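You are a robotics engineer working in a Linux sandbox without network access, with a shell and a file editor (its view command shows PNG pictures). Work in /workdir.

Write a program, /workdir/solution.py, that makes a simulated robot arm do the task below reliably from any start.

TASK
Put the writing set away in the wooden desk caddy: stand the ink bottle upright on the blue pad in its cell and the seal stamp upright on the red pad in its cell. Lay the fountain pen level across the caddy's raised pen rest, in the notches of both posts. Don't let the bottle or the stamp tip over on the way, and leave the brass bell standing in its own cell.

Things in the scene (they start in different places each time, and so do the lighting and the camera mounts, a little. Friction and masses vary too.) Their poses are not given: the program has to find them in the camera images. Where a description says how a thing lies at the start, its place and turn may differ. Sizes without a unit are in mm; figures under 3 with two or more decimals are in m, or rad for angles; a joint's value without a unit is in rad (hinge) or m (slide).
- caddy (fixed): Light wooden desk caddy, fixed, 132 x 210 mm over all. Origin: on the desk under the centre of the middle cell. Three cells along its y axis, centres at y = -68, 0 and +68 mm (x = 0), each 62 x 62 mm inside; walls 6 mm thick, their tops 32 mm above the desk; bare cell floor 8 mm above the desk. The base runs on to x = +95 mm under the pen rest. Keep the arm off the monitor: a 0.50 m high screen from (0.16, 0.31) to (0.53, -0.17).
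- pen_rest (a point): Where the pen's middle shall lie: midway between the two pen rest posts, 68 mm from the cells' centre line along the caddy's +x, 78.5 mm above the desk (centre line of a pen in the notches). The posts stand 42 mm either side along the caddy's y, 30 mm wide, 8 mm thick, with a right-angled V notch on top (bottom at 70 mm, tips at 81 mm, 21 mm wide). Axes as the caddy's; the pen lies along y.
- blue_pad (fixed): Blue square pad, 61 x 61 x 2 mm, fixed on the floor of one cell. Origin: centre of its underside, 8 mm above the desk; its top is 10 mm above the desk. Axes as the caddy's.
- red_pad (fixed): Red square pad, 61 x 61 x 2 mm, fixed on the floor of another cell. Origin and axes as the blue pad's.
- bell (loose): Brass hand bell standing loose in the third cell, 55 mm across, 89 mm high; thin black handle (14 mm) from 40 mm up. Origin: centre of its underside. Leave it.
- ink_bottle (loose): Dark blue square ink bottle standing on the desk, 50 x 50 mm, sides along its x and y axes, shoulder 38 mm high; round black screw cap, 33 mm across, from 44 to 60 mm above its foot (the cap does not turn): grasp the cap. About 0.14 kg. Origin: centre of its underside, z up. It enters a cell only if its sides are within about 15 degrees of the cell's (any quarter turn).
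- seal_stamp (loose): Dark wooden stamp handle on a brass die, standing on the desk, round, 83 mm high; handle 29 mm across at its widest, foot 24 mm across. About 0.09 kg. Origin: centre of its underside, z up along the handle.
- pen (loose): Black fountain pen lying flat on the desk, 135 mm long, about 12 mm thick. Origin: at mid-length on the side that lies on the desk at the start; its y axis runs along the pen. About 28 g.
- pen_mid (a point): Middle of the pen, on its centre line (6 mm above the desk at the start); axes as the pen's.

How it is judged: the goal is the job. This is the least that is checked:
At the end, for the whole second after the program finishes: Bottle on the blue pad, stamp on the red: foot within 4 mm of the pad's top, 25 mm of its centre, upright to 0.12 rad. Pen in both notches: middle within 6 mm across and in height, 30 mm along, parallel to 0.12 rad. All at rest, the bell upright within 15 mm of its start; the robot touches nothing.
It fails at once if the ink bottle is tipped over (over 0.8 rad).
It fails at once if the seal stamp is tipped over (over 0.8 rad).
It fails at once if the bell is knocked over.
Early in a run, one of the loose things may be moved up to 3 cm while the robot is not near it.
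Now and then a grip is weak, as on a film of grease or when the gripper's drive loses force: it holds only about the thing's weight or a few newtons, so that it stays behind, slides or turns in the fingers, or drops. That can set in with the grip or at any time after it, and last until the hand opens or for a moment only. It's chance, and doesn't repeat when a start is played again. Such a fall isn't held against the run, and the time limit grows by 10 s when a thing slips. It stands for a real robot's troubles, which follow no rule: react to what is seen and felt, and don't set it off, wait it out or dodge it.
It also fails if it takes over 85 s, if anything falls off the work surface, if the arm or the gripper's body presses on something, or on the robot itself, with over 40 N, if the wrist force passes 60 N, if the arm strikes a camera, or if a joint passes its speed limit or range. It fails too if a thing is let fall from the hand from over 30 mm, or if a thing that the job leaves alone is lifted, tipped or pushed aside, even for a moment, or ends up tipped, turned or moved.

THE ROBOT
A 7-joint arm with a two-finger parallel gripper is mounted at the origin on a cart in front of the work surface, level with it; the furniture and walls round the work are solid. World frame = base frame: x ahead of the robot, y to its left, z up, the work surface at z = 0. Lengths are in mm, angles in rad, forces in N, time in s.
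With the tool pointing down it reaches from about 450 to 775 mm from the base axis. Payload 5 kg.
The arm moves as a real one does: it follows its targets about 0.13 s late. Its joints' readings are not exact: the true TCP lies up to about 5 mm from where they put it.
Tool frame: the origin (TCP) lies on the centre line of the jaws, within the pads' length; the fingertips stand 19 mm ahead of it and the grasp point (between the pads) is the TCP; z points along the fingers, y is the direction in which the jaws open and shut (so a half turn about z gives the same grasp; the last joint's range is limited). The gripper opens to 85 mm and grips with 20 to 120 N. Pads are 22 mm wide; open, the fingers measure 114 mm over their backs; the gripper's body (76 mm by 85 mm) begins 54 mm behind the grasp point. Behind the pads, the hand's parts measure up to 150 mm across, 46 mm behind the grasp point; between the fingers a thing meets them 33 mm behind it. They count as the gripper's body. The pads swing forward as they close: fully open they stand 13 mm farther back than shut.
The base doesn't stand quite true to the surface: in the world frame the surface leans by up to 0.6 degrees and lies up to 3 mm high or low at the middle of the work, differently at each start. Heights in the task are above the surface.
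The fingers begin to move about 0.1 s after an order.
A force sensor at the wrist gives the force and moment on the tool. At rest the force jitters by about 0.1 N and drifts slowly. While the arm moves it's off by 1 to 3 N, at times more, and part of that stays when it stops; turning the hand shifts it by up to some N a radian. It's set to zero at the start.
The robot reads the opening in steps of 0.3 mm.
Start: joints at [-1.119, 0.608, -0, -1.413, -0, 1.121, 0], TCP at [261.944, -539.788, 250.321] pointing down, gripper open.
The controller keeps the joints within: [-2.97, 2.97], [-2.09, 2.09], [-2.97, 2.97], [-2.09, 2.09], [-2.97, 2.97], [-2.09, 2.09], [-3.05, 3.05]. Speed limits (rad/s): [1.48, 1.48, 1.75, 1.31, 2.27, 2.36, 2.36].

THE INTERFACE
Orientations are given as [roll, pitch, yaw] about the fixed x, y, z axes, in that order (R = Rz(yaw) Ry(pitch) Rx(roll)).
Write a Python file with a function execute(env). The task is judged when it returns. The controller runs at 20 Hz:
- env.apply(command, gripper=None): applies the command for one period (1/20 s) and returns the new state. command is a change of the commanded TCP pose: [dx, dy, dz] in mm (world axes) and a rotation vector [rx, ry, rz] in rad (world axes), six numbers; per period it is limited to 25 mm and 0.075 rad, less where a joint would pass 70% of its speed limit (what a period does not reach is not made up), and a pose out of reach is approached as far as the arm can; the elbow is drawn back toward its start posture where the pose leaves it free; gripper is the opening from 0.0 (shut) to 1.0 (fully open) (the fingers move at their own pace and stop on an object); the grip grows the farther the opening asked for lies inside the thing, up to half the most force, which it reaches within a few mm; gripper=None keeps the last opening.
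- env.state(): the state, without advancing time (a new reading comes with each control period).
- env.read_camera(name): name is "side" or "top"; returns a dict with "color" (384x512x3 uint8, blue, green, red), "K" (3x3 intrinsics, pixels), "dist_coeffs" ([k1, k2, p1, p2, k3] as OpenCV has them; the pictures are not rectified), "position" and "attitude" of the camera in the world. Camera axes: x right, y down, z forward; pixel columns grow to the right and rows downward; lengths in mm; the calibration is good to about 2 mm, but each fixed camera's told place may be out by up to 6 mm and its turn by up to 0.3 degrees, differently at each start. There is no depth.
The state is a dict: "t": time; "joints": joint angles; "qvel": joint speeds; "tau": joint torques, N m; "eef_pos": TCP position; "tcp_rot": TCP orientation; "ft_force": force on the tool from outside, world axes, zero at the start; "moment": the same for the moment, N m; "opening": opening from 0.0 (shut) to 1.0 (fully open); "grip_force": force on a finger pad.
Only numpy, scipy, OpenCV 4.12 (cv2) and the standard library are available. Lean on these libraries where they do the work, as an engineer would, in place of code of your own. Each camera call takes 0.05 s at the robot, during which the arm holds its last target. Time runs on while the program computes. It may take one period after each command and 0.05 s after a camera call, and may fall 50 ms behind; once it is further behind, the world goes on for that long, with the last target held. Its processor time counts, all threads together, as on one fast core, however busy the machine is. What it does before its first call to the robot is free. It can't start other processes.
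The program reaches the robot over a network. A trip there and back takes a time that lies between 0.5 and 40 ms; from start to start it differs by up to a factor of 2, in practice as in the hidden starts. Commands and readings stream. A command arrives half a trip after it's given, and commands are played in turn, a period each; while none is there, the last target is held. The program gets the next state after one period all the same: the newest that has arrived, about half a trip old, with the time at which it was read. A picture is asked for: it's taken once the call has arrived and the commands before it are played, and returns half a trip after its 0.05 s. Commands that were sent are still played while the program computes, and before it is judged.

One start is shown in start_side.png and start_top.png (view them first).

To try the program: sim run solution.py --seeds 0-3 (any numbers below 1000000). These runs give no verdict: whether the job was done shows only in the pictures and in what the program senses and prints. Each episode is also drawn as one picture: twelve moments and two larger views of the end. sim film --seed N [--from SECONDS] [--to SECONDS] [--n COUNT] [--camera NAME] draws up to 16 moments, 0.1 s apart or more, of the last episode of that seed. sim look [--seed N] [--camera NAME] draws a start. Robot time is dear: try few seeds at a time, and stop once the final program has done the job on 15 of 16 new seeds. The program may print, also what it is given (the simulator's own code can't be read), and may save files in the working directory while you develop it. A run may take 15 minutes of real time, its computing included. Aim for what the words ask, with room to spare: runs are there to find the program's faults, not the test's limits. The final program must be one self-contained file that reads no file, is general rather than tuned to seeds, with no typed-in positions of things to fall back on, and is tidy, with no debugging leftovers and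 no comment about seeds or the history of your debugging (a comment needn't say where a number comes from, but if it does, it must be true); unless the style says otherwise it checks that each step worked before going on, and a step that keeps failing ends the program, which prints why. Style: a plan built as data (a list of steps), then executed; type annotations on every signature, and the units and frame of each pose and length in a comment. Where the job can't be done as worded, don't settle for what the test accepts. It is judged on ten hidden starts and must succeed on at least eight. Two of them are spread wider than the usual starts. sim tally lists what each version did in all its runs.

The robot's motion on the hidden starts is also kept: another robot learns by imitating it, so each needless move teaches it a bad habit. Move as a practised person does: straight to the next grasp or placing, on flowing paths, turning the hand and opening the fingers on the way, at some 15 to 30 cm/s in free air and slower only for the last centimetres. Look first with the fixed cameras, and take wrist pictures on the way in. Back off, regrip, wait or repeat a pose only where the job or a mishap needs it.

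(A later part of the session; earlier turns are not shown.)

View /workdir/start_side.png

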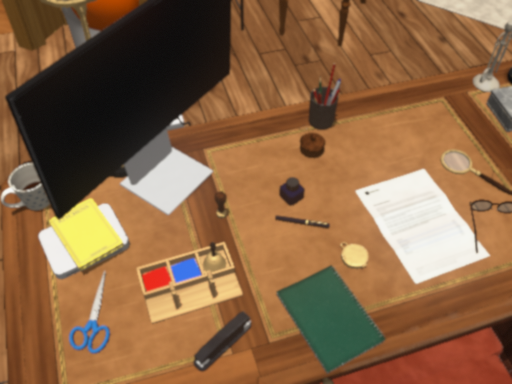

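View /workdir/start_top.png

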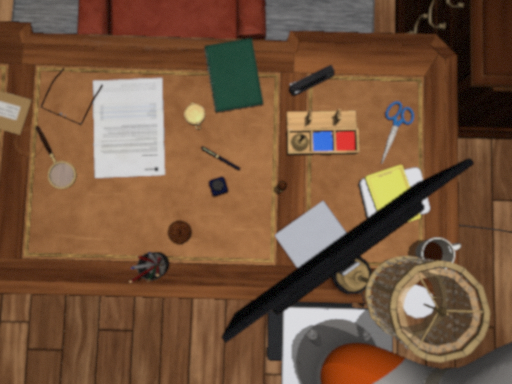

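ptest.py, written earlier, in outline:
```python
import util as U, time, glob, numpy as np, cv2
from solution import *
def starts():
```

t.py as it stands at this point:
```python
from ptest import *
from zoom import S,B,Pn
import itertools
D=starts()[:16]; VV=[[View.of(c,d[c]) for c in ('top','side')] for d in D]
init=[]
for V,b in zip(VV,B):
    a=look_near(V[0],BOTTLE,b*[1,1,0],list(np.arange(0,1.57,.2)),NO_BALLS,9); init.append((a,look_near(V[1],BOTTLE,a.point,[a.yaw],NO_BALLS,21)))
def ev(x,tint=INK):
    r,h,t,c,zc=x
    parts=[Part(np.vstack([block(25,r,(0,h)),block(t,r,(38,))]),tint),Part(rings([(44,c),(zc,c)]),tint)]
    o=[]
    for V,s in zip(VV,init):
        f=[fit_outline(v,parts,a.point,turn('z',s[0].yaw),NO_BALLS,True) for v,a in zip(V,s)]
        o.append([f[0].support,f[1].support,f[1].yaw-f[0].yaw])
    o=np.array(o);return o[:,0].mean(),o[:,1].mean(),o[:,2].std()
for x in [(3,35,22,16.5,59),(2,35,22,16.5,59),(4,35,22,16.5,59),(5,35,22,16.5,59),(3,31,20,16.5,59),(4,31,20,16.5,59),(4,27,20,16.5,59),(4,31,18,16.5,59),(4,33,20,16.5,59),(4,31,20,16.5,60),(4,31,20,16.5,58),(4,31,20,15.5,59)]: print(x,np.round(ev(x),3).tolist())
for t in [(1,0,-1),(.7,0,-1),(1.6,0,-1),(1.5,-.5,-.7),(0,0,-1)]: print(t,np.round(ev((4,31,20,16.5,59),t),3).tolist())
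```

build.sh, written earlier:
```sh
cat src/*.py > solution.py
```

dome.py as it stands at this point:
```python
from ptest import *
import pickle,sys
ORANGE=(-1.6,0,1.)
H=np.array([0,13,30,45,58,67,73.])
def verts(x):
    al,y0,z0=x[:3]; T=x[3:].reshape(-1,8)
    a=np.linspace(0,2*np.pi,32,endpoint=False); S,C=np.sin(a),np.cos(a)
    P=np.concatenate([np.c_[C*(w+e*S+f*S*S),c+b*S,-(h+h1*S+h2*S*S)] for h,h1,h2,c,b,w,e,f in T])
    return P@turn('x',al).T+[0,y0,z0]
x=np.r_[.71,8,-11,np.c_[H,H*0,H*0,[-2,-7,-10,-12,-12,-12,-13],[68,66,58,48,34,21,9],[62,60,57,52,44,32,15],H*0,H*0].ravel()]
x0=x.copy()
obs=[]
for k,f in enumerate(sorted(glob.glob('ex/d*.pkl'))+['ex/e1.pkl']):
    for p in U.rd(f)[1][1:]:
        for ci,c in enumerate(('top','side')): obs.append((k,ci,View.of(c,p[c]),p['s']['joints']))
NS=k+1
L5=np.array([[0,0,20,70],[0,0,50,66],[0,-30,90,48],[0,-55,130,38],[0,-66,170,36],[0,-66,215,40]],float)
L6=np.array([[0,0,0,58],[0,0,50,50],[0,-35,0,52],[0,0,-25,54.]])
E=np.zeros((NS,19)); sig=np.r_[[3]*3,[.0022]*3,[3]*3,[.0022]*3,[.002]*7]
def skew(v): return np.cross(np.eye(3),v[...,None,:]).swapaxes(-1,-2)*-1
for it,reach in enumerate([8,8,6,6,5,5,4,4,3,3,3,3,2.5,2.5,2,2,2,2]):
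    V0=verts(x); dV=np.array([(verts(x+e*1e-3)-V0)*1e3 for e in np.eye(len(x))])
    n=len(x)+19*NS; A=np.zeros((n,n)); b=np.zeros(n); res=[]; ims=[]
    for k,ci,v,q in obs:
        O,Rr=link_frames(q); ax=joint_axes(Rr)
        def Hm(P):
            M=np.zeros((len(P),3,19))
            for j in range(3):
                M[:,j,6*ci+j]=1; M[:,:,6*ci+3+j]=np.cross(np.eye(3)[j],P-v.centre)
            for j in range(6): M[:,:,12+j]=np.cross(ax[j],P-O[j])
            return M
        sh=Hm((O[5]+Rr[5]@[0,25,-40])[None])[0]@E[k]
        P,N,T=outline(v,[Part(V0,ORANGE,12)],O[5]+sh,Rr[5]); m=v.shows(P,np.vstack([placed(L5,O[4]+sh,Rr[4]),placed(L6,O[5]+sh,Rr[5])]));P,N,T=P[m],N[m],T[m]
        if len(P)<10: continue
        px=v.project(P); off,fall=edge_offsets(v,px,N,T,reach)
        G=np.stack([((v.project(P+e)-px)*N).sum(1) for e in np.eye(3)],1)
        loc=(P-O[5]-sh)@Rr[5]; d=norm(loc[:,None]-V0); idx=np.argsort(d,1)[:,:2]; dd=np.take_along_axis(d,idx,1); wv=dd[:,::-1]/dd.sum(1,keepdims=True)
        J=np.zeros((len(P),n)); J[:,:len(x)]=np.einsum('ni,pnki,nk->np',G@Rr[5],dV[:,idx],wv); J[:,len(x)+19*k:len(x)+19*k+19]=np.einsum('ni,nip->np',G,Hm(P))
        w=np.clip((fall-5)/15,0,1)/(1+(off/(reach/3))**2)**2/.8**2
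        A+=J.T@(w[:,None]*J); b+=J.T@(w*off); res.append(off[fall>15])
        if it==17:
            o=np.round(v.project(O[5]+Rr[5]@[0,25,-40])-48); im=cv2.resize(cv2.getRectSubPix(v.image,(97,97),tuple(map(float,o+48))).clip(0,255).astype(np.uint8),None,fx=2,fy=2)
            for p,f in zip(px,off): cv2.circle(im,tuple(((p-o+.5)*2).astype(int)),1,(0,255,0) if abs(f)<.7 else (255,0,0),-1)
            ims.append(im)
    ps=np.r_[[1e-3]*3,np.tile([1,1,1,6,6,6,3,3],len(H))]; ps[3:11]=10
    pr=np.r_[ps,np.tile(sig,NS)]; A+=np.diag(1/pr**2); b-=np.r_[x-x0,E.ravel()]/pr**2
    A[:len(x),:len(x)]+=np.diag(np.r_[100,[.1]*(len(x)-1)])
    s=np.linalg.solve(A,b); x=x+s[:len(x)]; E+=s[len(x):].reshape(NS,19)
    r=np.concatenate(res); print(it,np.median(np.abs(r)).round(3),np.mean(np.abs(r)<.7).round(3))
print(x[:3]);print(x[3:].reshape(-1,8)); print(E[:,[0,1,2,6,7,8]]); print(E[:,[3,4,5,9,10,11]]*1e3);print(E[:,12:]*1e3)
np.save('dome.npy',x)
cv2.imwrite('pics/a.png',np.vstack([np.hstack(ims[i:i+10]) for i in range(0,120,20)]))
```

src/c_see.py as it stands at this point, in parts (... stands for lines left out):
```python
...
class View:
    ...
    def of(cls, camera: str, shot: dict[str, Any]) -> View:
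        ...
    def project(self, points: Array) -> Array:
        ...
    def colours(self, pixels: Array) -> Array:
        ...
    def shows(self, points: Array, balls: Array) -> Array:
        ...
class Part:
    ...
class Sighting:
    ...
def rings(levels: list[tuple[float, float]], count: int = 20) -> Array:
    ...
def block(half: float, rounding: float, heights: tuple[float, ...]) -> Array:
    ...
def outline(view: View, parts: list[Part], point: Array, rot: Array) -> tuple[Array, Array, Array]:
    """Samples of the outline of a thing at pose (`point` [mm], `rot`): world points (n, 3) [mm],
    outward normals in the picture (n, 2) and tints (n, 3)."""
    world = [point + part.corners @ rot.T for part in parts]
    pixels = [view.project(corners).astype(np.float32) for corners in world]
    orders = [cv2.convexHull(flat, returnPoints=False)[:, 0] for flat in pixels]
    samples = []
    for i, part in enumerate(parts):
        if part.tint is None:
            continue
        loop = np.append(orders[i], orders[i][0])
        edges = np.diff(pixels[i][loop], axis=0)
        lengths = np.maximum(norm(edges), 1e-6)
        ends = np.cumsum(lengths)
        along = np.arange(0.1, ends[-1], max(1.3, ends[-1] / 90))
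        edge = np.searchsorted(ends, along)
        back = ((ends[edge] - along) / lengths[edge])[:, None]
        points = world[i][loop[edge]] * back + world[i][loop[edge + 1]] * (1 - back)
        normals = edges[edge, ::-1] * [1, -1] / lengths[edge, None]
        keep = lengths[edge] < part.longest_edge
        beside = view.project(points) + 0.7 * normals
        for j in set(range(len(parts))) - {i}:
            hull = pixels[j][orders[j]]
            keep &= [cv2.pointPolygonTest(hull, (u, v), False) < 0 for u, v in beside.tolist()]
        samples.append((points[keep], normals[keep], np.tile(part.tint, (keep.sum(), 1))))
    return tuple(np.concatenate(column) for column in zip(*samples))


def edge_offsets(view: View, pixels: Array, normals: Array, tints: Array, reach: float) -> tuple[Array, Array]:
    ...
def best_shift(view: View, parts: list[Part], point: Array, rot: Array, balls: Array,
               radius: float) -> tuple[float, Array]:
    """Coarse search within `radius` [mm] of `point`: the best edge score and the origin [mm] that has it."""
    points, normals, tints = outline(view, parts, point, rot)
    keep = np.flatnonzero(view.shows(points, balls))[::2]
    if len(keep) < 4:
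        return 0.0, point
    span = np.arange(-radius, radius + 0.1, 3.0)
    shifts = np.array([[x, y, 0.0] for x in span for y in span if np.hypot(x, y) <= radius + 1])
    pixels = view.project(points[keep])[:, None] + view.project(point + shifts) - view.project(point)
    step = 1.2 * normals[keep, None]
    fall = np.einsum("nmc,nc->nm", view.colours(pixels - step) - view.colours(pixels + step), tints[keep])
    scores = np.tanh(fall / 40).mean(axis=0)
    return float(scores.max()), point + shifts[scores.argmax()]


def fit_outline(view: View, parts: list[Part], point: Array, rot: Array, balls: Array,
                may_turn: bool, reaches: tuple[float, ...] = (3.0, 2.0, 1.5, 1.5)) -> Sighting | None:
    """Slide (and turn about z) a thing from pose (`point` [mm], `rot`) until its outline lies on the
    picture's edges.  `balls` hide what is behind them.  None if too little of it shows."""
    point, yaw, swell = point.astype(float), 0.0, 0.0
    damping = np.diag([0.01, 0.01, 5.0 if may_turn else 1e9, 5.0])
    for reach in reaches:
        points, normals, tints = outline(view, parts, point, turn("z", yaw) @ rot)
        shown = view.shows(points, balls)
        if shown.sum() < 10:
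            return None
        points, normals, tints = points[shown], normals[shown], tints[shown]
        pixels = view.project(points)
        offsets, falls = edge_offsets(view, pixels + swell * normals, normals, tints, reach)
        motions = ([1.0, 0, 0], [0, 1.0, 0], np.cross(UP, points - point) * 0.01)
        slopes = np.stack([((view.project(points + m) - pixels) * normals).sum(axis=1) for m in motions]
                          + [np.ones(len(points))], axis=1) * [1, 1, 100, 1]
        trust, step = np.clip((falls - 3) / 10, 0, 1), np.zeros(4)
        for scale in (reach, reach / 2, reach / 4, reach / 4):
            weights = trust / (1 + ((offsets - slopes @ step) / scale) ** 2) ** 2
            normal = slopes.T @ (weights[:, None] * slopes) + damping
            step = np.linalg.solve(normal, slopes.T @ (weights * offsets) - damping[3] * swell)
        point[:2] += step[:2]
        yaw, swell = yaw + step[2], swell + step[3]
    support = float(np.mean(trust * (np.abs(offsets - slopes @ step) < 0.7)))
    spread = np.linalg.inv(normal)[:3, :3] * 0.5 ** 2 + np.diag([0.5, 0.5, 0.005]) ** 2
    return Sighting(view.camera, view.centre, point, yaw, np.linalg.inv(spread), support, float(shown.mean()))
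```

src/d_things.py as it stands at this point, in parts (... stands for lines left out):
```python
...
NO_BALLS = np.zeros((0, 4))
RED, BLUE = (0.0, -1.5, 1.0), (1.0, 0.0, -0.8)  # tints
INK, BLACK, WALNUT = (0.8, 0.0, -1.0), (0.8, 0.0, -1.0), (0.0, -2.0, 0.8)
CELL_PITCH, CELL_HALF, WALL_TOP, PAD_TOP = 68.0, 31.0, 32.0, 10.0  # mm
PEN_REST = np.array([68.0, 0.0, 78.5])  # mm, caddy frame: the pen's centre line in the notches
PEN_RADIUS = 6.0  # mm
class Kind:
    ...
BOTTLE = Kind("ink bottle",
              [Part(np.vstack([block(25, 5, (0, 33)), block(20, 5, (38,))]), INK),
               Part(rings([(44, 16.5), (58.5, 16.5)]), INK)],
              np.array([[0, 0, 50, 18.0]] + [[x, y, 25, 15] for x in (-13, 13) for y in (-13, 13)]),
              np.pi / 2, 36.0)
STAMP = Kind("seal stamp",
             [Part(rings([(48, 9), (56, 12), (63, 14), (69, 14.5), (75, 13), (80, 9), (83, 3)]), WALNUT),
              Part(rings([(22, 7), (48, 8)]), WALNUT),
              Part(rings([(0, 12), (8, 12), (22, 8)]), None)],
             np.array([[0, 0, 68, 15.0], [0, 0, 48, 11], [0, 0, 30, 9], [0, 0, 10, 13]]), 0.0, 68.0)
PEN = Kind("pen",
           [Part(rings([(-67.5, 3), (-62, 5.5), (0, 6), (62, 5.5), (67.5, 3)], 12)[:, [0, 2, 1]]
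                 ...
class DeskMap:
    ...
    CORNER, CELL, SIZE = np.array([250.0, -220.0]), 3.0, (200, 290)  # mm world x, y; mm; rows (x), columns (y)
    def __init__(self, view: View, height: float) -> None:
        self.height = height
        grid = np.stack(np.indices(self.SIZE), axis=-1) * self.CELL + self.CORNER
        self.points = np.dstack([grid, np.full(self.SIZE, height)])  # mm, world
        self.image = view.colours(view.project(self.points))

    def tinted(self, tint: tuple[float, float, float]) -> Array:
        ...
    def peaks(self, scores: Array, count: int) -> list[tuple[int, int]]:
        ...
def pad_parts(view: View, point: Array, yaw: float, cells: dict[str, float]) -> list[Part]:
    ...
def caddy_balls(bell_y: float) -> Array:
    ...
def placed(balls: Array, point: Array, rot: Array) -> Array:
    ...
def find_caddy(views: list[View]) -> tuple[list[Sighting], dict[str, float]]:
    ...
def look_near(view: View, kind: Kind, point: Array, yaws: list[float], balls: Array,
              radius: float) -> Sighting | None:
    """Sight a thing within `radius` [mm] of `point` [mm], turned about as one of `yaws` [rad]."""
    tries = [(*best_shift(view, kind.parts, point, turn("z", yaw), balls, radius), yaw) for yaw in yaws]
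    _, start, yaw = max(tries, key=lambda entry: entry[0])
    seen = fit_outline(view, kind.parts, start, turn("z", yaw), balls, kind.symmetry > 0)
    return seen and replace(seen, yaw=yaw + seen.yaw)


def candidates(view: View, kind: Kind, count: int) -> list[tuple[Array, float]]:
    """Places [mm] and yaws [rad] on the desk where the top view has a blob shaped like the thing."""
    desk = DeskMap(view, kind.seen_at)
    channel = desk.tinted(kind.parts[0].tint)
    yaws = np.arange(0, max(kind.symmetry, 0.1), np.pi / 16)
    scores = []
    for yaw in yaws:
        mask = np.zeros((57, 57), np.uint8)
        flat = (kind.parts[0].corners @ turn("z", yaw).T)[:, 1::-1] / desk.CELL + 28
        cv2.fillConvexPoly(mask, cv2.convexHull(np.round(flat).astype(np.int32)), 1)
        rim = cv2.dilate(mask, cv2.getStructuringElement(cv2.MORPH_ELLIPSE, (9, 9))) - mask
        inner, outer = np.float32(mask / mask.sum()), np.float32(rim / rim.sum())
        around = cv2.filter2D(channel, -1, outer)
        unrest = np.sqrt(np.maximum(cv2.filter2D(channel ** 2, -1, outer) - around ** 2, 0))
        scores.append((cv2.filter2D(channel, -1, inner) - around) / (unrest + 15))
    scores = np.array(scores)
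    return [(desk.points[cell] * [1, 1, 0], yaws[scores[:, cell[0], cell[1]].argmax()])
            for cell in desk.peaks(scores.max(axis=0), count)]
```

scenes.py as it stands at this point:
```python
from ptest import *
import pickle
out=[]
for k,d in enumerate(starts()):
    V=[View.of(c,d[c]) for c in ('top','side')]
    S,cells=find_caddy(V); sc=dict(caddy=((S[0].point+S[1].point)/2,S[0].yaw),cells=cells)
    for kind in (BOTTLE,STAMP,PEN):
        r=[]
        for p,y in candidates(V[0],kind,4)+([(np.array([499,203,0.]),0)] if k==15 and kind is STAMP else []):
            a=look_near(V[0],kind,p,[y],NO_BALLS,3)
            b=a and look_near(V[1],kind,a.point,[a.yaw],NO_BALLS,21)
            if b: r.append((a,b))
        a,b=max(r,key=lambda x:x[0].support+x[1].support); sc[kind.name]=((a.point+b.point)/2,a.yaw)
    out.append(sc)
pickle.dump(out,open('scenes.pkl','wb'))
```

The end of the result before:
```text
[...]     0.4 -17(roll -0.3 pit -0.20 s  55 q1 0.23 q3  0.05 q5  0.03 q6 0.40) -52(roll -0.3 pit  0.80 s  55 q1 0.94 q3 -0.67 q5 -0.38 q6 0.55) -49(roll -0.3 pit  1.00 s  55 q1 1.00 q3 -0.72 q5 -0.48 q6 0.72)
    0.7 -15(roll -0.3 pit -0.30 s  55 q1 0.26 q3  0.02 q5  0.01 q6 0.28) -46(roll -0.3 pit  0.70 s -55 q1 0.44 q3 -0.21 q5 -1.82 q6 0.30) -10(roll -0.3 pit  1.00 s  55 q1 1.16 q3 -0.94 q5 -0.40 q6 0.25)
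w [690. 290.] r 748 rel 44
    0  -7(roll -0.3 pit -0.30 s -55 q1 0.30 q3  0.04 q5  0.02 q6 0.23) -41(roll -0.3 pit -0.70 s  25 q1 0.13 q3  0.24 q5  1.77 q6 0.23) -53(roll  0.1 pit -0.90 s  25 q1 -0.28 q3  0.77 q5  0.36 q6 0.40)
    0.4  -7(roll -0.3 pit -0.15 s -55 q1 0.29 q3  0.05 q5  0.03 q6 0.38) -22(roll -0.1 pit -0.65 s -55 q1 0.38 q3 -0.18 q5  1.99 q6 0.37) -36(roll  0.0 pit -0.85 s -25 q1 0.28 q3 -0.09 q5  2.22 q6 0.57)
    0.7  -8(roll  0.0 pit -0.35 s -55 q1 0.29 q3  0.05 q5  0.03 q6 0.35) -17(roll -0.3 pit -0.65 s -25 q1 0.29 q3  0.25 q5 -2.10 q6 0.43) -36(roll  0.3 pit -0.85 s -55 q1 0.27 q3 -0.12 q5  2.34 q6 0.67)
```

```bash
cd /workdir; python3 - <<'E'
s=open('dome.py').read()
a=s.index("H=np.array"); b=s.index("obs=[]")
s=s[:a]+'''H=np.array([-13,3,20,37,52,63,71.])
def verts(x):
    al,y0,z0=x[:3]; T=x[3:].reshape(-1,6)
    a=np.linspace(0,2*np.pi,32,endpoint=False); S,C=np.sin(a),np.cos(a)
    P=np.concatenate([np.c_[C*(w+e*S+f*S*S),c+b*S,-h+0*S] for h,c,b,w,e,f in T])
    return P@turn('x',al).T+[0,y0,z0]
H=np.array([-2,14,30,46,62,76,84.])
x=np.r_[.53,0,0,np.c_[H,[7,6,4,4,4,3,3],[77,68,61,54,43,27,10],[63,62,60,56,48,36,15],[-9,-5,0,0,0,0,0],H*0+4].ravel()]
x0=x.copy()
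'''+s[b:]
s=s.replace("np.tile([1,1,1,6,6,6,3,3],len(H))]; ps[3:11]=10","np.tile([2,6,6,6,3,3],len(H))]; ps[3:9]=10").replace("reshape(-1,8)","reshape(-1,6)")
open('dome.py','w').write(s)
E
python3 dome.py | sed -n '16,27p'
cat > mkdome.py <<'E'
import numpy as np,re
T=np.load('dome.npy')[3:].reshape(-1,6)
rows=",\n".join("    "+", ".join("("+", ".join("%.1f"%v for v in r)+")" for r in T[i:i+2]) for i in range(0,len(T),2))
s=open('src/e_cal.py').read()
s=re.sub(r"DOME_RINGS = \[.*?\]\n","DOME_RINGS = [\n"+rows+"]\n",s,count=1,flags=re.S)
open('src/e_cal.py','w').write(s)
E
cat > src/e_cal.py <<'E'
# ------------------------------------------------------------------------------------------------
# Tying the cameras, the arm and the desk together
# ------------------------------------------------------------------------------------------------
# The orange dome on link 6, fitted to pictures of it, as egg-shaped rings about an axis that leans
# DOME_LEAN [rad] in the link's frame: height, middle, half length, half width and two shape terms [mm].
DOME_RINGS = []
DOME_LEAN, DOME_MIDDLE = 0.53, np.array([0.0, 25.0, -40.0])
# Balls that can hide the dome: centre and radius [mm] in the frames of links 5 and 6.
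DOME_HIDERS = {4: np.array([[0, 0, 20, 70], [0, 0, 50, 66], [0, -30, 90, 48], [0, -55, 130, 38],
                            [0, -66, 170, 36], [0, -66, 215, 40]]),
               5: np.array([[0, 0, 0, 58], [0, 0, 50, 50], [0, -35, 0, 52], [0, 0, -25, 54]])}
WORK_MIDDLE = np.array([550.0, 230.0])  # mm: where the desk's height is reckoned


def dome_parts() -> list[Part]:
    """The dome, about DOME_MIDDLE, in the axes of link 6."""
    angles = np.linspace(0, 2 * np.pi, 32, endpoint=False)
    s, c = np.sin(angles), np.cos(angles)
    corners = np.vstack([np.column_stack([c * (width + egg * s + boxy * s * s), middle + length * s, 0 * s - height])
                         for height, middle, length, width, egg, boxy in DOME_RINGS])
    return [Part(corners @ turn("x", DOME_LEAN).T - DOME_MIDDLE, (-1.6, 0.0, 1.0), longest_edge=12)]


def monitor_parts(origin: Array) -> list[Part]:
    """The top of the monitor and the housing behind it, about `origin` [mm], in world axes."""
    along = np.append(MONITOR[1] - MONITOR[0], 0)
    front = np.cross(UP, along) / norm(along)

    def slab(shares: tuple[float, float], depths: tuple[float, float]) -> Array:
        return np.array([np.append(MONITOR[0], z) + share * along + depth * front - origin
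                         for share in shares for depth in depths for z in (MONITOR_TOP - 80, MONITOR_TOP)])

    return [Part(slab((0, 1), (-MONITOR_HALF_THICKNESS, MONITOR_HALF_THICKNESS)), (-0.5, -0.5, -0.5)),
            Part(slab((0.16, 0.8), (-14, 30)) - 12 * UP, None)]


class Calibration:
    """Kalman estimate of what the told numbers get wrong: the place [mm] and turn [rad] of each camera,
    the joints' zeros [rad], and the desk's height [mm] and slopes."""
    CAMERAS, JOINTS, DESK = {"top": 0, "side": 6}, slice(12, 19), slice(19, 22)

    def __init__(self) -> None:
        self.errors = np.zeros(22)
        self.spread = np.diag(np.array(2 * ([2.5] * 3 + [0.002] * 3) + [0.0015] * 7 + [1.8, 0.005, 0.005]) ** 2)

    def update(self, rows: Array, measured: Array, noise: Array) -> bool:
        """Take in `measured` = `rows` @ errors + noise, unless it is far from what is known."""
        surprise = measured - rows @ self.errors
        inverse = np.linalg.inv(rows @ self.spread @ rows.T + noise)
        if surprise @ inverse @ surprise > 25:
            return False
        gain = self.spread @ rows.T @ inverse
        self.errors = self.errors + gain @ surprise
        self.spread = self.spread - gain @ rows @ self.spread
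        return True

    def desk_rows(self, point: Array) -> Array:
        """Rows (3, 22): how a `point` [mm] fixed to the desk is shifted."""
        rows = np.zeros((3, 22))
        rows[:, self.DESK] = [[0, -point[2], 0], [0, 0, -point[2]], [1, *(point[:2] - WORK_MIDDLE)]]
        return rows

    def arm_rows(self, joints: Array, point: Array) -> Array:
        """Rows (3, 22): how a `point` [mm] on the wrist or hand is shifted."""
        origins, rots = link_frames(joints)
        rows = np.zeros((3, 22))
        rows[:, self.JOINTS][:, :6] = np.cross(joint_axes(rots), point - origins)[:6].T
        return rows

    def seen_rows(self, camera: str, centre: Array, point: Array, shift: Array) -> Array:
        """Rows (2, 22): how a `point` [mm] with the rows `shift` seems to that camera to move in x and y."""
        first, ray, rows = self.CAMERAS[camera], point - centre, shift.copy()
        rows[:, first:first + 6] += np.hstack([np.eye(3), np.cross(np.eye(3), ray).T])
        return rows[:2] - np.outer(ray[:2] / ray[2], rows[2])

    def thing_rows(self, camera: str, centre: Array, point: Array) -> Array:
        """`seen_rows` for a thing whose origin is given by x, y and its height above the desk [mm]."""
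        return self.seen_rows(camera, centre, point, self.desk_rows(point * [1, 1, 0]))

    def desk_height(self, point: Array) -> float:
        """World z [mm] of the desk under `point`."""
        return float(self.desk_rows(point)[2] @ self.errors)

    def apparent(self, view: View, point: Array) -> Array:
        """Where a thing at `point` (x, y, height above the desk [mm]) seems to be in a view."""
        return point + np.append(self.thing_rows(view.camera, view.centre, point) @ self.errors, 0)

    def locate(self, sightings: list[Sighting], symmetry: float) -> tuple[Array, float]:
        """Origin (x, y, height above the desk [mm]) and yaw [rad] that agree best with the sightings."""
        first = sightings[0]
        poses = [[*(seen.point[:2] - self.thing_rows(seen.camera, seen.centre, seen.point) @ self.errors),
                  wrap(seen.yaw - first.yaw, symmetry or 2 * np.pi)] for seen in sightings]
        x, y, yaw = np.linalg.solve(sum(seen.weight for seen in sightings),
                                    sum(seen.weight @ pose for seen, pose in zip(sightings, poses)))
        return np.array([x, y, first.point[2]]), first.yaw + yaw

    def tie(self, sightings: list[Sighting]) -> None:
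        """Both cameras saw the same thing."""
        if len(sightings) == 2:
            rows = [self.thing_rows(seen.camera, seen.centre, seen.point) for seen in sightings]
            self.update(rows[0] - rows[1], (sightings[0].point - sightings[1].point)[:2],
                        sum(np.linalg.inv(seen.weight)[:2, :2] for seen in sightings) + 0.3 * np.eye(2))

    def sight(self, view: View, parts: list[Part], point: Array, rot: Array, shift: Array, balls: Array,
              noise: float) -> None:
        """Look for something at the known pose (`point` [mm], `rot`), whose error has the rows `shift`."""
        rows = self.seen_rows(view.camera, view.centre, point, shift)
        offset = np.append(rows @ self.errors, 0)
        balls = balls + np.append(offset, 0)
        radius = np.clip(3 * np.sqrt(np.trace(rows @ self.spread @ rows.T)), 3, 15) // 3 * 3
        _, start = best_shift(view, parts, point + offset, rot, balls, radius)
        seen = fit_outline(view, parts, start, rot, balls, False)
        if seen and seen.support > 0.45 and seen.visible > 0.15:
            self.update(rows, (seen.point - point)[:2], np.linalg.inv(seen.weight)[:2, :2] + noise ** 2 * np.eye(2))

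    def sight_dome(self, view: View, joints: Array) -> None:
        """Learn from where the dome is seen while the arm stands at `joints` (as read)."""
        origins, rots = link_frames(joints)
        point = origins[5] + rots[5] @ DOME_MIDDLE
        hiders = np.vstack([placed(balls, origins[i], rots[i]) for i, balls in DOME_HIDERS.items()])
        self.sight(view, dome_parts(), point, rots[5], self.arm_rows(joints, point), hiders, 0.4)

    def sight_monitor(self, view: View) -> None:
        """Learn from where the monitor's top is seen."""
        point = np.append(0.3 * MONITOR[0] + 0.7 * MONITOR[1], MONITOR_TOP)
        self.sight(view, monitor_parts(point), point, np.eye(3), self.desk_rows(point), NO_BALLS, 1.0)

    def touched_desk(self, joints: Array, tip: Array) -> None:
        """The fingertip, at `tip` [mm] by the joints' readings, is on the desk."""
        self.update((self.desk_rows(tip) - self.arm_rows(joints, tip))[2:], tip[2:], np.array([[0.7 ** 2]]))

    def monitor_shift(self) -> Array:
        """How far [mm] the middle of the monitor's top edge is from its usual place."""
        return self.desk_rows(np.append(MONITOR.mean(axis=0), MONITOR_TOP)) @ self.errors


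E
python3 mkdome.py; sh build.sh; cat > t.py <<'E'
from ptest import *
pt=np.append(0.3 * MONITOR[0] + 0.7 * MONITOR[1], MONITOR_TOP); parts=monitor_parts(pt); al=(MONITOR[1]-MONITOR[0]);al/=norm(al);Bm=np.array([al,[-al[1],al[0]]])
o=[];ims=[]
for k,d in enumerate(starts()):
    r=[]
    for c in ('top','side'):
        v=View.of(c,d[c]); _,st=best_shift(v,parts,pt,np.eye(3),NO_BALLS,15); s=fit_outline(v,parts,st,np.eye(3),NO_BALLS,True)
        r+=[*(Bm@(s.point-pt)[:2]),s.yaw*1e3,s.support,s.visible,*np.sqrt(np.diag(Bm@np.linalg.inv(s.weight)[:2,:2]@Bm.T))]
        if k==3:
            im=cv2.resize(v.image.astype(np.uint8),None,fx=2,fy=2)
            for p in v.project(outline(v,parts,s.point,turn('z',s.yaw))[0]): cv2.circle(im,tuple((p*2+.5).astype(int)),1,(0,255,0),-1)
            ims.append(im)
    o.append(r)
o=np.array(o);print(o[:8]);print(o.mean(0));print(o.std(0)); cv2.imwrite('pics/a.png',np.hstack(ims))
E
python3 t.py
```

View /workdir/pics/a.png

```text
15 0.307 0.776
16 0.308 0.776
17 0.305 0.777
[ 0.53  0.   -0.  ]
[[  3.61  19.59  45.21  59.27 -23.49  30.39]
 [ 25.65  -6.16  60.66  58.01  -8.92  16.76]
 [ 36.44  -7.42  60.04  58.78   3.46   1.25]
 [ 46.89  -4.36  51.27  56.31  -0.08   9.29]
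 [ 67.49  -3.28  36.39  47.78   1.68  13.26]
 [ 79.2   -3.57  25.26  39.29   1.34   3.27]
 [ 87.73  -3.6   11.59  18.87   0.3    2.9 ]]
[[ 1.06  1.92 -1.53 -1.37 -0.01 -2.98]
[[  1.17   0.78  -3.77   0.58   1.     1.09   0.67   4.7    5.89   1.96   0.78   0.56   0.72   0.84]
 [ -5.62   5.21   0.66   0.53   1.     1.1    0.63   7.72  11.25  -6.73   0.77   0.56   0.79   0.85]
 [ -6.99   1.22  -2.14   0.57   1.     2.34   0.62   1.94  20.94   1.55   0.71   0.58   0.73   0.84]
 [  1.28  -6.23   0.08   0.6    1.     0.91   0.65   3.46  11.49 -20.69   0.74   0.53   0.75   0.84]
 [ -4.63   0.15  -4.78   0.55   1.     1.08   0.64   8.66   3.94  -0.79   0.71   0.55   0.73   0.86]
 [ -4.54  -1.88  -3.41   0.55   1.     1.19   0.65  11.45   6.08   5.52   0.66   0.59   0.69   0.87]
 [  1.93   0.86   1.5    0.65   1.     0.89   0.62   3.77  15.71  -7.79   0.73   0.58   0.73   0.82]
 [ -4.24  -3.38   1.28   0.56   1.     1.18   0.62   6.24   4.24  -2.86   0.66   0.55   0.75   0.88]]
[-3.    0.33 -1.48  0.58  1.    1.12  0.63  5.33  7.54 -5.34  0.71  0.57  0.77  0.86]
[4.08 4.12 2.76 0.04 0.   0.28 0.02 3.76 5.32 7.4  0.04 0.03 0.05 0.02]
```

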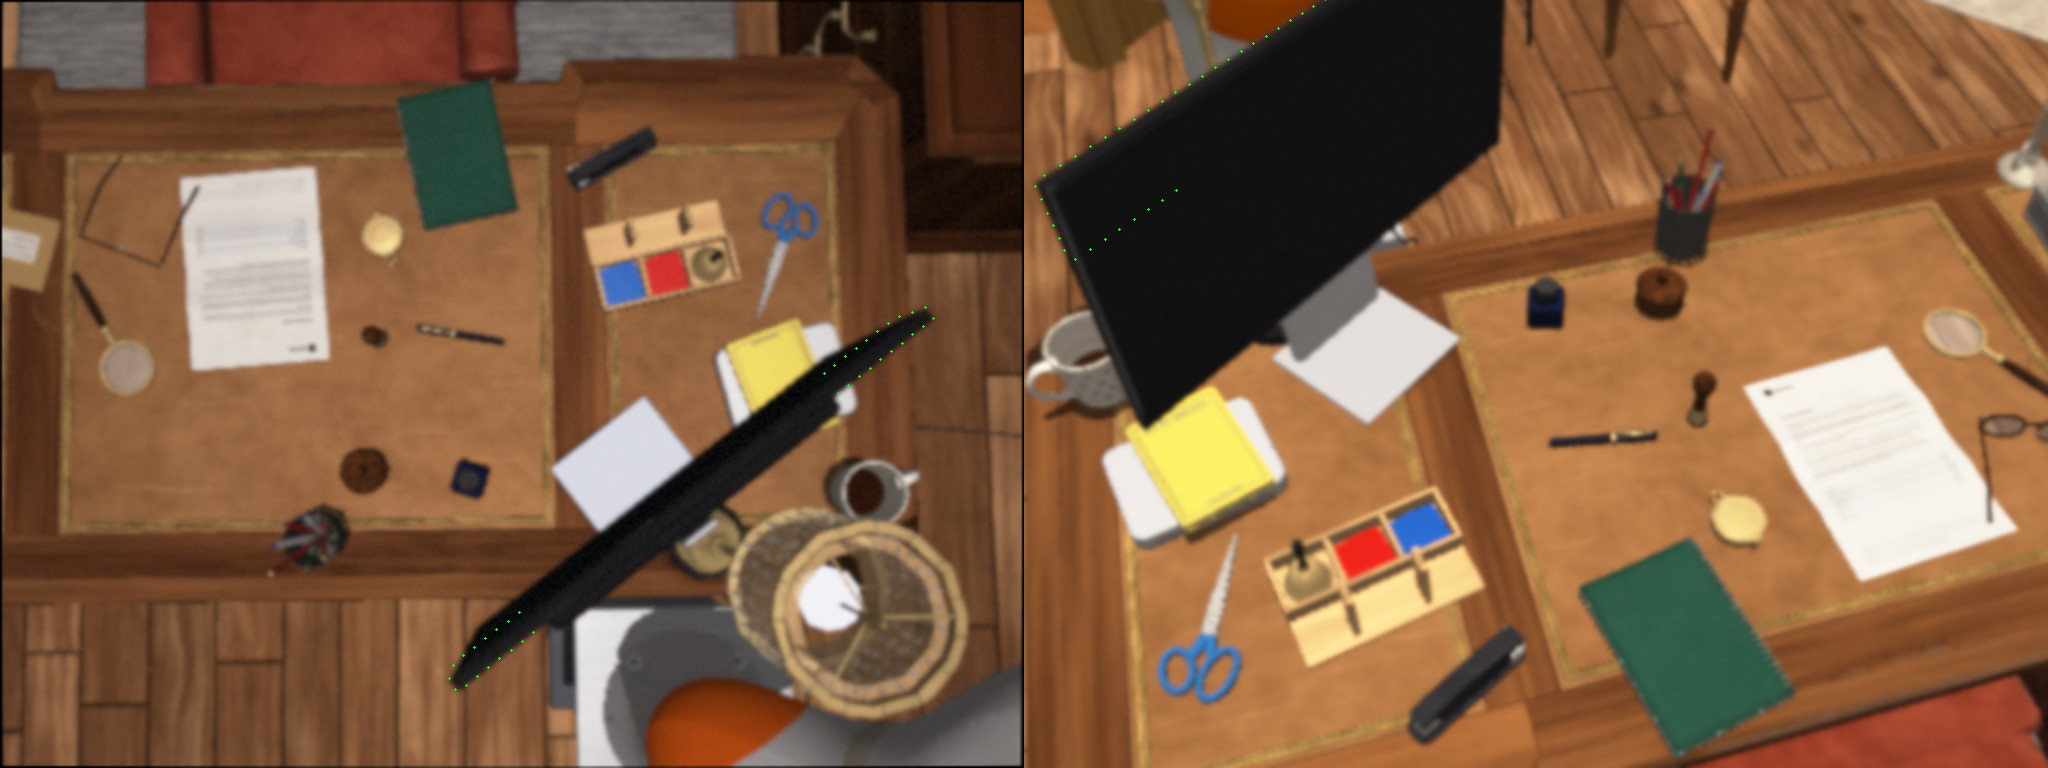

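```bash
cd /workdir; python3 - <<'E'
import re
s=open('dome.py').read()
s=re.sub(r"x=np.r_\[\.53.*\n","x=np.r_[.53,0,0,np.c_[[-.6,16,34,50,67,79,87.5],[4,0,-3,-3,-3,-3,-3],[77,68,60,51,37,25,11],[63,62,59,55,47,37,18],[-9,-5,0,0,1,1,0],[5,3,3,6,8,3,2]].ravel()]\n",s)
s=s.replace("ps[3:9]=10","ps[3:9]=[1,2,2,3,3,3]").replace("[8,8,6,6,5,5,4,4,3,3,3,3,2.5,2.5,2,2,2,2]","[8,6,4,4,3,3,3,3,2.5,2.5,2.5,2.5,2,2,2,2,2,2]").replace("np.r_[100,[.1]*(len(x)-1)]","np.r_[100,[100 if it<2 else .3]*(len(x)-1)]")
open('dome.py','w').write(s)
s=open('src/c_see.py').read()
s=s.replace("ends[-1] / 90","ends[-1] / 200").replace("np.clip((falls - 3) / 10, 0, 1)","np.clip((falls - 2) / 7, 0, 1)").replace("keep = np.flatnonzero(view.shows(points, balls))[::2]","keep = np.flatnonzero(view.shows(points, balls))[::1 + len(points) // 40]")
open('src/c_see.py','w').write(s)
s=open('src/e_cal.py').read()
s=s.replace("for z in (MONITOR_TOP - 80, MONITOR_TOP)])","for z in (origin[2] - 80, origin[2])])").replace("0.7 * MONITOR[1], MONITOR_TOP)","0.7 * MONITOR[1], MONITOR_SEEN_TOP)").replace("WORK_MIDDLE = np","MONITOR_SEEN_TOP = 495.5  # mm: height of the monitor's outline in the pictures\nWORK_MIDDLE = np")
s=s.replace('"""The top of the monitor and the housing behind it, about `origin` [mm], in world axes."""','"""The top of the monitor and the housing behind it, about `origin` [mm] on its top edge, in world axes."""')
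open('src/e_cal.py','w').write(s)
s=open('src/d_things.py').read()
s=s[:s.index("def candidates")]+'''def candidates(view: View, kind: Kind, count: int) -> list[tuple[Array, float]]:
    """Places [mm] and yaws [rad] on the desk where a view has a blob shaped like the thing."""
    desk = DeskMap(view, kind.seen_at)
    channel = desk.tinted(kind.parts[0].tint)
    ray = view.centre - desk.points.mean(axis=(0, 1))
    yaws = np.arange(0, max(kind.symmetry, 0.1), max(kind.symmetry / 16, 0.19))
    scores = []
    for yaw in yaws:
        mask = np.zeros((57, 57), np.uint8)
        for corners in (part.corners @ turn("z", yaw).T for part in kind.parts if part.tint):
            cast = (corners - np.outer(corners[:, 2] - kind.seen_at, ray / ray[2]))[:, 1::-1] / desk.CELL + 28
            cv2.fillConvexPoly(mask, cv2.convexHull(np.round(cast).astype(np.int32)), 1)
        rim = cv2.dilate(mask, cv2.getStructuringElement(cv2.MORPH_ELLIPSE, (9, 9))) - mask
        inner, outer = np.float32(mask / mask.sum()), np.float32(rim / rim.sum())
        around = cv2.filter2D(channel, -1, outer)
        unrest = np.sqrt(np.maximum(cv2.filter2D(channel ** 2, -1, outer) - around ** 2, 0))
        scores.append((cv2.filter2D(channel, -1, inner) - around) / (unrest + 10))
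    scores = np.array(scores)
    return [(desk.points[cell] * [1, 1, 0], yaws[scores[:, cell[0], cell[1]].argmax()])
            for cell in desk.peaks(scores.max(axis=0) * (norm(desk.points) < 830), count)]


'''
s=s.replace("        self.height = height\n","")
open('src/d_things.py','w').write(s)
E
python3 dome.py | sed -n '18,26p'; python3 mkdome.py
cat > src/f_scene.py <<'E'
# ------------------------------------------------------------------------------------------------
# What is known of the scene
# ------------------------------------------------------------------------------------------------
KINDS = (BOTTLE, STAMP, PEN)
# Fixed clutter that stands high enough to matter (pencil cup, wooden pot): centre and radius [mm].
CLUTTER = np.array([[283, 552, 50, 50], [283, 552, 130, 55], [362, 472, 18, 42.0]])
CLEARLY_SEEN = 0.62  # least support of a sighting that is believed on its own


class Scene:
    """The caddy and the loose things.  A place is x, y and the height above the desk [mm];
    a point is in the world frame."""

    def __init__(self, views: list[View]) -> None:
        self.calibration = Calibration()
        self.caddy, self.cells = find_caddy(views)
        self.calibration.tie(self.caddy)
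        self.sightings: dict[str, list[Sighting]] = {}
        self.stowed: dict[str, tuple[Array, float]] = {}  # place and yaw of what has been put away
        for view in views:
            self.calibration.sight_monitor(view)
        for kind in KINDS:
            if not self.search(kind, views, NO_BALLS):
                raise StepFailed(f"the {kind.name} is not to be seen")
            self.calibration.tie(self.sightings[kind.name])

    def lifted(self, place: Array) -> Array:
        """The point [mm] of a place."""
        return place + self.calibration.desk_height(place) * UP

    def caddy_pose(self) -> tuple[Array, float]:
        """The caddy's place [mm] and yaw [rad]."""
        return self.calibration.locate(self.caddy, 0.0)

    def pose(self, kind: Kind) -> tuple[Array, float]:
        """A thing's place [mm] and yaw [rad]."""
        return self.stowed.get(kind.name) or self.calibration.locate(self.sightings[kind.name], kind.symmetry)

    def home(self, kind: Kind) -> tuple[Array, float]:
        """The place [mm] and yaw [rad] at which a thing is put away."""
        place, yaw = self.caddy_pose()
        spot = PEN_REST - PEN_RADIUS * UP if kind is PEN else np.array(
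            [0.0, self.cells["blue" if kind is BOTTLE else "red"], PAD_TOP])
        return place + turn("z", yaw) @ spot, yaw

    def balls(self, without: Kind | None = None, walls: bool = True) -> Array:
        """The room (n, 4) [mm] taken by everything on the desk but one thing."""
        place, yaw = self.caddy_pose()
        rim = [[x, y, WALL_TOP - 6, 6] for x in (-34, 34) for y in np.linspace(-102, 102, 10)]
        rim += [[x, y, WALL_TOP - 6, 6] for x in (-11, 11) for y in (-102, -34, 34, 102)]
        fixed = np.vstack([caddy_balls(self.cells["bell"])] + [rim] * walls)
        groups = [CLUTTER, placed(fixed, self.lifted(place), turn("z", yaw))]
        for kind in KINDS:
            if kind is not without and kind.name in self.sightings:
                place, yaw = self.pose(kind)
                groups.append(placed(kind.balls, self.lifted(place), turn("z", yaw)))
        return np.vstack(groups)

    def search(self, kind: Kind, views: list[View], hiders: Array) -> bool:
        """Look for a thing all over the desk, outside the caddy; `hiders` (n, 4) [mm] block the view."""
        caddy, caddy_yaw = self.caddy_pose()
        found = []
        for view in views[:2 if kind is STAMP else 1]:
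            for spot, yaw in candidates(view, kind, 5):
                if (np.abs((spot - caddy) @ turn("z", caddy_yaw) - [29, 0, 0])[:2] < [66, 105]).all():
                    continue
                first = look_near(view, kind, spot, [yaw], hiders, 6)
                if not first or first.support < 0.45:
                    continue
                place, _ = self.calibration.locate([first], kind.symmetry)
                seen = [first if other is view else
                        look_near(other, kind, self.calibration.apparent(other, place), [first.yaw], hiders, 6)
                        for other in views]
                seen = [one for one in seen if one and one.visible > 0.4]
                if seen:
                    found.append((sum(one.support for one in seen) / (len(seen) + 0.25), seen))
        score, seen = max(found, key=lambda entry: entry[0], default=(0.0, []))
        if score < 0.52:
            return False
        self.sightings[kind.name] = [one for one in seen if one.support > 0.5]
        self.stowed.pop(kind.name, None)
        return True

    def track(self, kind: Kind, views: list[View], hiders: Array) -> float | None:
        """Look for a thing near its last pose: how far [mm] it has moved, or None if it is not seen."""
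        place, yaw = self.pose(kind)
        hiders = np.vstack([hiders, self.balls(kind, walls=False)[len(CLUTTER):]])
        turns = {BOTTLE.name: 0.26 * np.arange(-3, 3), PEN.name: 0.13 * np.arange(-4, 5)}.get(kind.name, np.zeros(1))
        for radius, yaws, least in ((3, [yaw], CLEARLY_SEEN + 0.1), (42, yaw + turns, CLEARLY_SEEN)):
            seen = [look_near(view, kind, self.calibration.apparent(view, place), list(yaws), hiders, radius)
                    for view in views]
            seen = sorted((one for one in seen if one and one.visible > 0.5 and one.support > least),
                          key=lambda one: -one.support * one.visible)
            if seen:
                break
        else:
            return None
        best, best_yaw = self.calibration.locate(seen[:1], kind.symmetry)
        moved = norm(best - place) + 15 * abs(wrap(best_yaw - yaw, kind.symmetry or 2 * np.pi))
        if moved < 4:
            return 0.0
        self.sightings[kind.name] = [one for one in seen
                                     if norm(self.calibration.locate([one], kind.symmetry)[0] - best) < 5]
        self.stowed.pop(kind.name, None)
        return float(moved)


E
sh build.sh; cat > t.py <<'E'
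from ptest import *
import pickle
np.set_printoptions(precision=1,suppress=True)
old=pickle.load(open('scenes.pkl','rb'))
for k,d in enumerate(starts()):
    t=time.process_time();V=[View.of(c,d[c]) for c in ('top','side')]; sc=Scene(V); t=time.process_time()-t
    print(k,'%.2f'%t,[(round(float(norm(sc.pose(K)[0]-old[k][K.name][0])),1),[round(s.support,2) for s in sc.sightings[K.name]]) for K in KINDS],sc.calibration.monitor_shift())
for f in sorted(glob.glob('ex/d*.pkl')):
    P=U.rd(f)[1]; sc=Scene([View.of(c,P[0][c]) for c in ('top','side')]); C=sc.calibration; print(f)
    for p in P[1:]:
        V=[View.of(c,p[c]) for c in ('top','side')];q=p['s']['joints'];e=C.errors.copy();t=time.process_time();ok=[]
        for v in V:
            e=C.errors.copy();C.sight_dome(v,q);ok.append(int((e!=C.errors).any()))
        t=time.process_time()-t
        b,_=sc.pose(BOTTLE); tip=p['s']['eef_pos']
        rel=sc.lifted(b)-C.arm_rows(P[3]['s']['joints'],P[3]['s']['eef_pos'])@C.errors
        hid=np.c_[arm_balls(q),ARM_BALLS[:,3]+8]; hid=np.vstack([hid,[*(tip+30*UP),55]])
        print('  ',ok,'%.3f'%t,rel,C.monitor_shift(),[sc.track(K,V,hid) for K in KINDS],'%.3f'%(time.process_time()-t) and '')
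E
OMP_NUM_THREADS=1 python3 t.py
```

```text
17 0.297 0.774
[ 0.53  0.   -0.  ]
[[  2.03  10.46  58.66  63.11 -13.6    4.75]
 [ 20.17  -2.74  61.31  61.18  -7.73  13.26]
 [ 31.48  -6.58  61.99  60.6    0.37   3.44]
 [ 50.33  -3.46  48.61  54.86  -0.32  11.94]
 [ 69.34  -2.88  34.54  46.61   1.47  14.37]
 [ 79.7   -3.76  25.31  38.6    2.05   2.14]
 [ 87.9   -3.39  11.51  18.97   0.38   1.62]]
0 0.41 [(0.8, [0.92, 0.93]), (0.8, [1.0, 0.91]), (0.4, [0.9, 0.81])] [ 2.2 -2.3  0.5]
1 0.39 [(1.0, [0.96, 0.83]), (0.8, [0.84, 1.0]), (0.9, [0.97, 0.79])] [ 1.6  0.9 -0.1]
2 0.41 [(4.6, [0.94, 0.87]), (4.9, [0.95, 1.0]), (4.8, [0.82, 0.77])] [ 0.9 -2.6 -2.3]
3 0.38 [(4.6, [0.96, 0.98]), (4.3, [0.94, 1.0]), (4.0, [0.83, 0.83])] [-3.4  0.9 -1.4]
4 0.38 [(2.9, [0.96, 0.99]), (3.0, [0.95, 1.0]), (3.1, [1.0, 0.98])] [ 0.6 -2.3 -0.3]
5 0.39 [(1.5, [0.88, 0.9]), (1.2, [1.0, 1.0]), (1.1, [0.97, 0.88])] [-0.3 -4.4 -2. ]
6 0.39 [(3.3, [0.94, 0.99]), (3.3, [0.98, 1.0]), (2.8, [1.0, 0.93])] [ 0.1  1.  -0.6]
7 0.37 [(3.0, [1.0, 0.98]), (2.8, [1.0, 0.98]), (2.6, [0.99, 0.73])] [-2.5 -2.5 -1.9]
8 0.38 [(3.5, [0.98, 0.86]), (3.6, [0.92, 0.7]), (3.1, [1.0, 0.95])] [-0.1 -1.2 -0.3]
9 0.35 [(5.7, [0.88, 1.0]), (5.5, [0.83, 1.0]), (5.5, [1.0, 0.85])] [ 1.5  0.3 -0.7]
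10 0.35 [(4.1, [0.94, 0.84]), (4.0, [0.95, 1.0]), (3.3, [0.96, 0.82])] [ 2.6 -1.9 -0.1]
11 0.36 [(5.1, [0.92, 0.98]), (4.9, [0.86, 1.0]), (5.2, [0.69, 0.74])] [0.2 2.4 1.9]
12 0.36 [(2.1, [0.96, 0.92]), (2.0, [0.96, 1.0]), (2.0, [1.0, 0.92])] [-0.9  1.6  0.9]
13 0.35 [(0.8, [0.98, 0.86]), (0.8, [1.0, 1.0]), (1.2, [0.95, 0.89])] [-0.9 -1.5 -1. ]
14 0.39 [(0.7, [0.86, 0.82]), (1.2, [0.86, 0.97]), (1.4, [0.95, 0.73])] [-1.   0.6 -1.5]
15 0.36 [(1.2, [0.96, 0.85]), (1.3, [0.68, 1.0]), (1.2, [0.99, 0.86])] [-0.3 -1.8 -1.5]
16 0.39 [(2.5, [1.0, 0.87]), (3.0, [0.84, 1.0]), (2.4, [0.97, 0.79])] [-0.  -1.5 -1.9]
17 0.37 [(3.1, [0.98, 0.99]), (3.0, [0.96, 1.0]), (3.1, [0.99, 0.91])] [-1.8 -0.4 -1.1]
18 0.37 [(2.9, [0.96, 0.91]), (3.2, [0.74, 0.73]), (1.0, [0.79, 0.65])] [-3.   0.4 -1.2]
19 0.38 [(3.1, [0.92, 1.0]), (3.0, [0.74, 1.0]), (3.0, [0.97, 0.84])] [-0.2  0.9 -0.9]
20 0.39 [(2.7, [0.96, 0.8]), (3.0, [0.95, 1.0]), (2.5, [1.0, 0.97])] [-1.  -1.1 -1. ]
21 0.39 [(5.2, [0.92, 0.97]), (5.1, [0.56, 1.0]), (218.1, [0.92, 0.64])] [-0.2 -2.1  0.6]
22 0.40 [(2.1, [0.9, 1.0]), (2.3, [0.96, 0.96]), (1.9, [1.0, 0.95])] [-3.1 -2.1 -2.7]
23 0.35 [(2.1, [0.92, 0.98]), (1.9, [0.95, 0.99]), (1.8, [0.78, 0.76])] [1.6 0.9 0.8]
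ex/d00.pkl
   [1, 0] 0.007 [460.  472.8  -1.6] [-0.7 -0.6 -2.2] [None, 57.550041471375344, None] 
   [1, 0] 0.007 [461.8 472.9  -1.1] [ 0.1 -0.6 -2. ] [None, 0.0, None] 
   [1, 0] 0.007 [461.6 472.9  -1.2] [ 0.  -0.6 -2. ] [None, None, None] 
   [1, 1] 0.006 [460.8 471.9  -0.3] [-0.1 -1.6 -2.1] [0.0, 38.49023526570998, 0.0] 
   [1, 1] 0.006 [460.8 471.6  -0.1] [ 0.3 -1.7 -1.8] [0.0, 0.0, 0.0] 
   [1, 1] 0.006 [460.2 471.2   0.4] [ 0.1 -1.9 -1.5] [4.298987726524767, 0.0, 0.0] 
   [1, 1] 0.006 [458.2 474.6   0.5] [-0.2 -1.7 -1.3] [4.502804351576013, 0.0, 0.0] 
ex/d02.pkl
   [1, 0] 0.006 [433.  308.4  -1.3] [-2.1  0.9 -1.3] [29.746333749808596, 0.0, 0.0] 
   [1, 1] 0.006 [434.7 338.    0.2] [-2.   1.1 -0.1] [None, 0.0, 0.0] 
   [1, 1] 0.006 [434.7 338.2   0.1] [-1.9  1.2 -0.1] [0.0, 0.0, 0.0] 
   [1, 1] 0.006 [435.2 338.2   0.4] [-1.7  1.3  0.2] [0.0, 0.0, 0.0] 
   [1, 1] 0.006 [436.  338.3   0.8] [-1.2  1.5  0.6] [None, 0.0, 0.0] 
   [1, 0] 0.005 [436.  338.3   0.9] [-1.1  1.5  0.7] [0.0, 0.0, 0.0] 
   [1, 1] 0.005 [436.  338.4   0.9] [-1.1  1.5  0.7] [0.0, None, 0.0] 
ex/d03.pkl
   [1, 0] 0.006 [526.6 462.5  -1.6] [-3.6  1.6 -1.7] [0.0, 20.273824816268036, 4.603585060519486] 
   [1, 1] 0.006 [526.7 463.5  -1.1] [-3.6  1.8 -1.3] [0.0, 0.0, 7.213622194762138] 
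   [1, 1] 0.006 [526.8 463.4  -0.3] [-3.6  2.2 -0.4] [0.0, 0.0, 7.134831677265879] 
   [1, 1] 0.006 [526.8 463.4  -0.4] [-3.6  2.1 -0.6] [0.0, 0.0, None] 
   [1, 1] 0.006 [526.7 463.6  -0.6] [-3.5  2.1 -0.7] [0.0, 0.0, None] 
   [1, 1] 0.006 [526.8 463.6  -0.5] [-3.5  2.2 -0.6] [0.0, 0.0, None] 
   [1, 1] 0.006 [526.9 463.5  -0.3] [-3.3  2.2 -0.3] [0.0, None, 7.122011704739485] 
ex/d04.pkl
   [1, 0] 0.006 [392.3 273.8  -1.7] [ 0.1  2.1 -0.8] [0.0, 0.0, 21.811955139778796] 
   [1, 1] 0.007 [392.7 273.5  -0.8] [ 0.5  1.7 -0.4] [0.0, 0.0, 0.0] 
   [1, 1] 0.006 [392.9 273.4  -0.2] [ 0.8  1.3 -0.1] [0.0, 0.0, 0.0] 
   [1, 1] 0.006 [393.4 273.2   0.4] [1.3 1.4 0.6] [0.0, 0.0, 0.0] 
   [1, 1] 0.006 [393.4 273.2   0.4] [1.3 1.4 0.5] [0.0, 0.0, 0.0] 
   [1, 1] 0.006 [393.8 273.4   0.6] [1.6 1.3 0.6] [0.0, 0.0, 0.0] 
   [1, 1] 0.007 [393.7 273.4   0.5] [1.8 1.2 0.6] [0.0, 0.0, 0.0] 
ex/d05.pkl
   [1, 0] 0.007 [507.3 393.6  -0.9] [-0.9  0.3 -1. ] [16.355796098152883, 0.0, 0.0] 
   [1, 1] 0.006 [497.9 403.7  -1.8] [-0.4 -0.1 -1.7] [0.0, None, 0.0] 
   [1, 1] 0.007 [497.8 403.5  -2.3] [-0.5 -0.3 -2.1] [0.0, 0.0, 0.0] 
   [1, 1] 0.007 [498.1 403.6  -2.2] [-0.1 -0.4 -2.1] [0.0, 0.0, 0.0] 
   [1, 1] 0.006 [498.1 403.8  -2.3] [-0.1 -0.4 -2.2] [0.0, 0.0, 0.0] 
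   [1, 1] 0.006 [498.4 403.7  -2.2] [-0.1 -0.4 -2.1] [0.0, 0.0, 0.0] 
   [1, 1] 0.006 [498.2 403.6  -2.3] [-0.2 -0.4 -2.2] [0.0, 0.0, 0.0] 
ex/d06.pkl
   [1, 0] 0.006 [417.2 337.6   1.5] [-0.5 -1.5  0.6] [0.0, 0.0, 0.0] 
   [1, 1] 0.006 [416.8 337.6   2.9] [-0.7 -1.8  1.5] [0.0, 0.0, 0.0] 
   [1, 1] 0.006 [416.9 337.6   3. ] [-0.6 -1.8  1.5] [0.0, 0.0, 0.0] 
   [1, 1] 0.006 [417.3 337.7   3.2] [-0.5 -1.7  1.6] [0.0, 0.0, 0.0] 
   [1, 1] 0.007 [417.6 337.6   3.5] [-0.4 -1.6  1.8] [0.0, 0.0, 10.276782339282747] 
   [1, 1] 0.006 [417.9 337.5   3.5] [-0.3 -1.5  2. ] [0.0, 0.0, 0.0] 
   [1, 1] 0.007 [418.  337.5   3.6] [-0.2 -1.5  2. ] [0.0, 0.0, 0.0] 
ex/d07.pkl
   [1, 0] 0.007 [523.9 349.8  -0.2] [-3.6 -2.5 -2.9] [23.582950365466253, 0.0, 0.0] 
   [1, 1] 0.007 [547.5 348.7   1.2] [-3.4 -2.3 -2.1] [0.0, None, 0.0] 
   [1, 1] 0.007 [547.4 348.8   0.2] [-3.2 -2.7 -2.9] [0.0, 0.0, 0.0] 
   [1, 1] 0.007 [547.3 348.5   0.2] [-3.3 -2.8 -2.8] [0.0, 0.0, 0.0] 
   [1, 1] 0.007 [547.5 348.7   0.5] [-3.2 -2.7 -2.6] [0.0, None, 0.0] 
   [1, 1] 0.007 [547.3 348.6   0.4] [-3.3 -2.7 -2.6] [0.0, 0.0, 0.0] 
   [1, 1] 0.007 [547.4 348.4   0.5] [-3.4 -2.8 -2.6] [0.0, 0.0, 0.0] 
ex/d08.pkl
   [1, 0] 0.007 [339.3 325.1   0.8] [2.4 0.7 1.2] [0.0, 0.0, 23.842915956076652] 
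   [1, 1] 0.007 [340.1 324.    1.9] [ 2.8 -0.2  1.3] [0.0, 0.0, 0.0] 
   [1, 1] 0.007 [340.3 324.    2.1] [ 2.9 -0.1  1.6] [None, 0.0, 0.0] 
   [1, 1] 0.007 [340.4 324.3   2.2] [3.1 0.1 1.7] [0.0, 0.0, 0.0] 
   [1, 1] 0.007 [340.4 324.2   2.1] [3.1 0.  1.6] [0.0, 0.0, 0.0] 
   [1, 1] 0.007 [340.3 324.3   2.1] [2.9 0.  1.5] [0.0, 0.0, 0.0] 
   [1, 1] 0.006 [340.4 324.5   2.2] [ 3.1 -0.2  1.5] [0.0, 0.0, 0.0]
```

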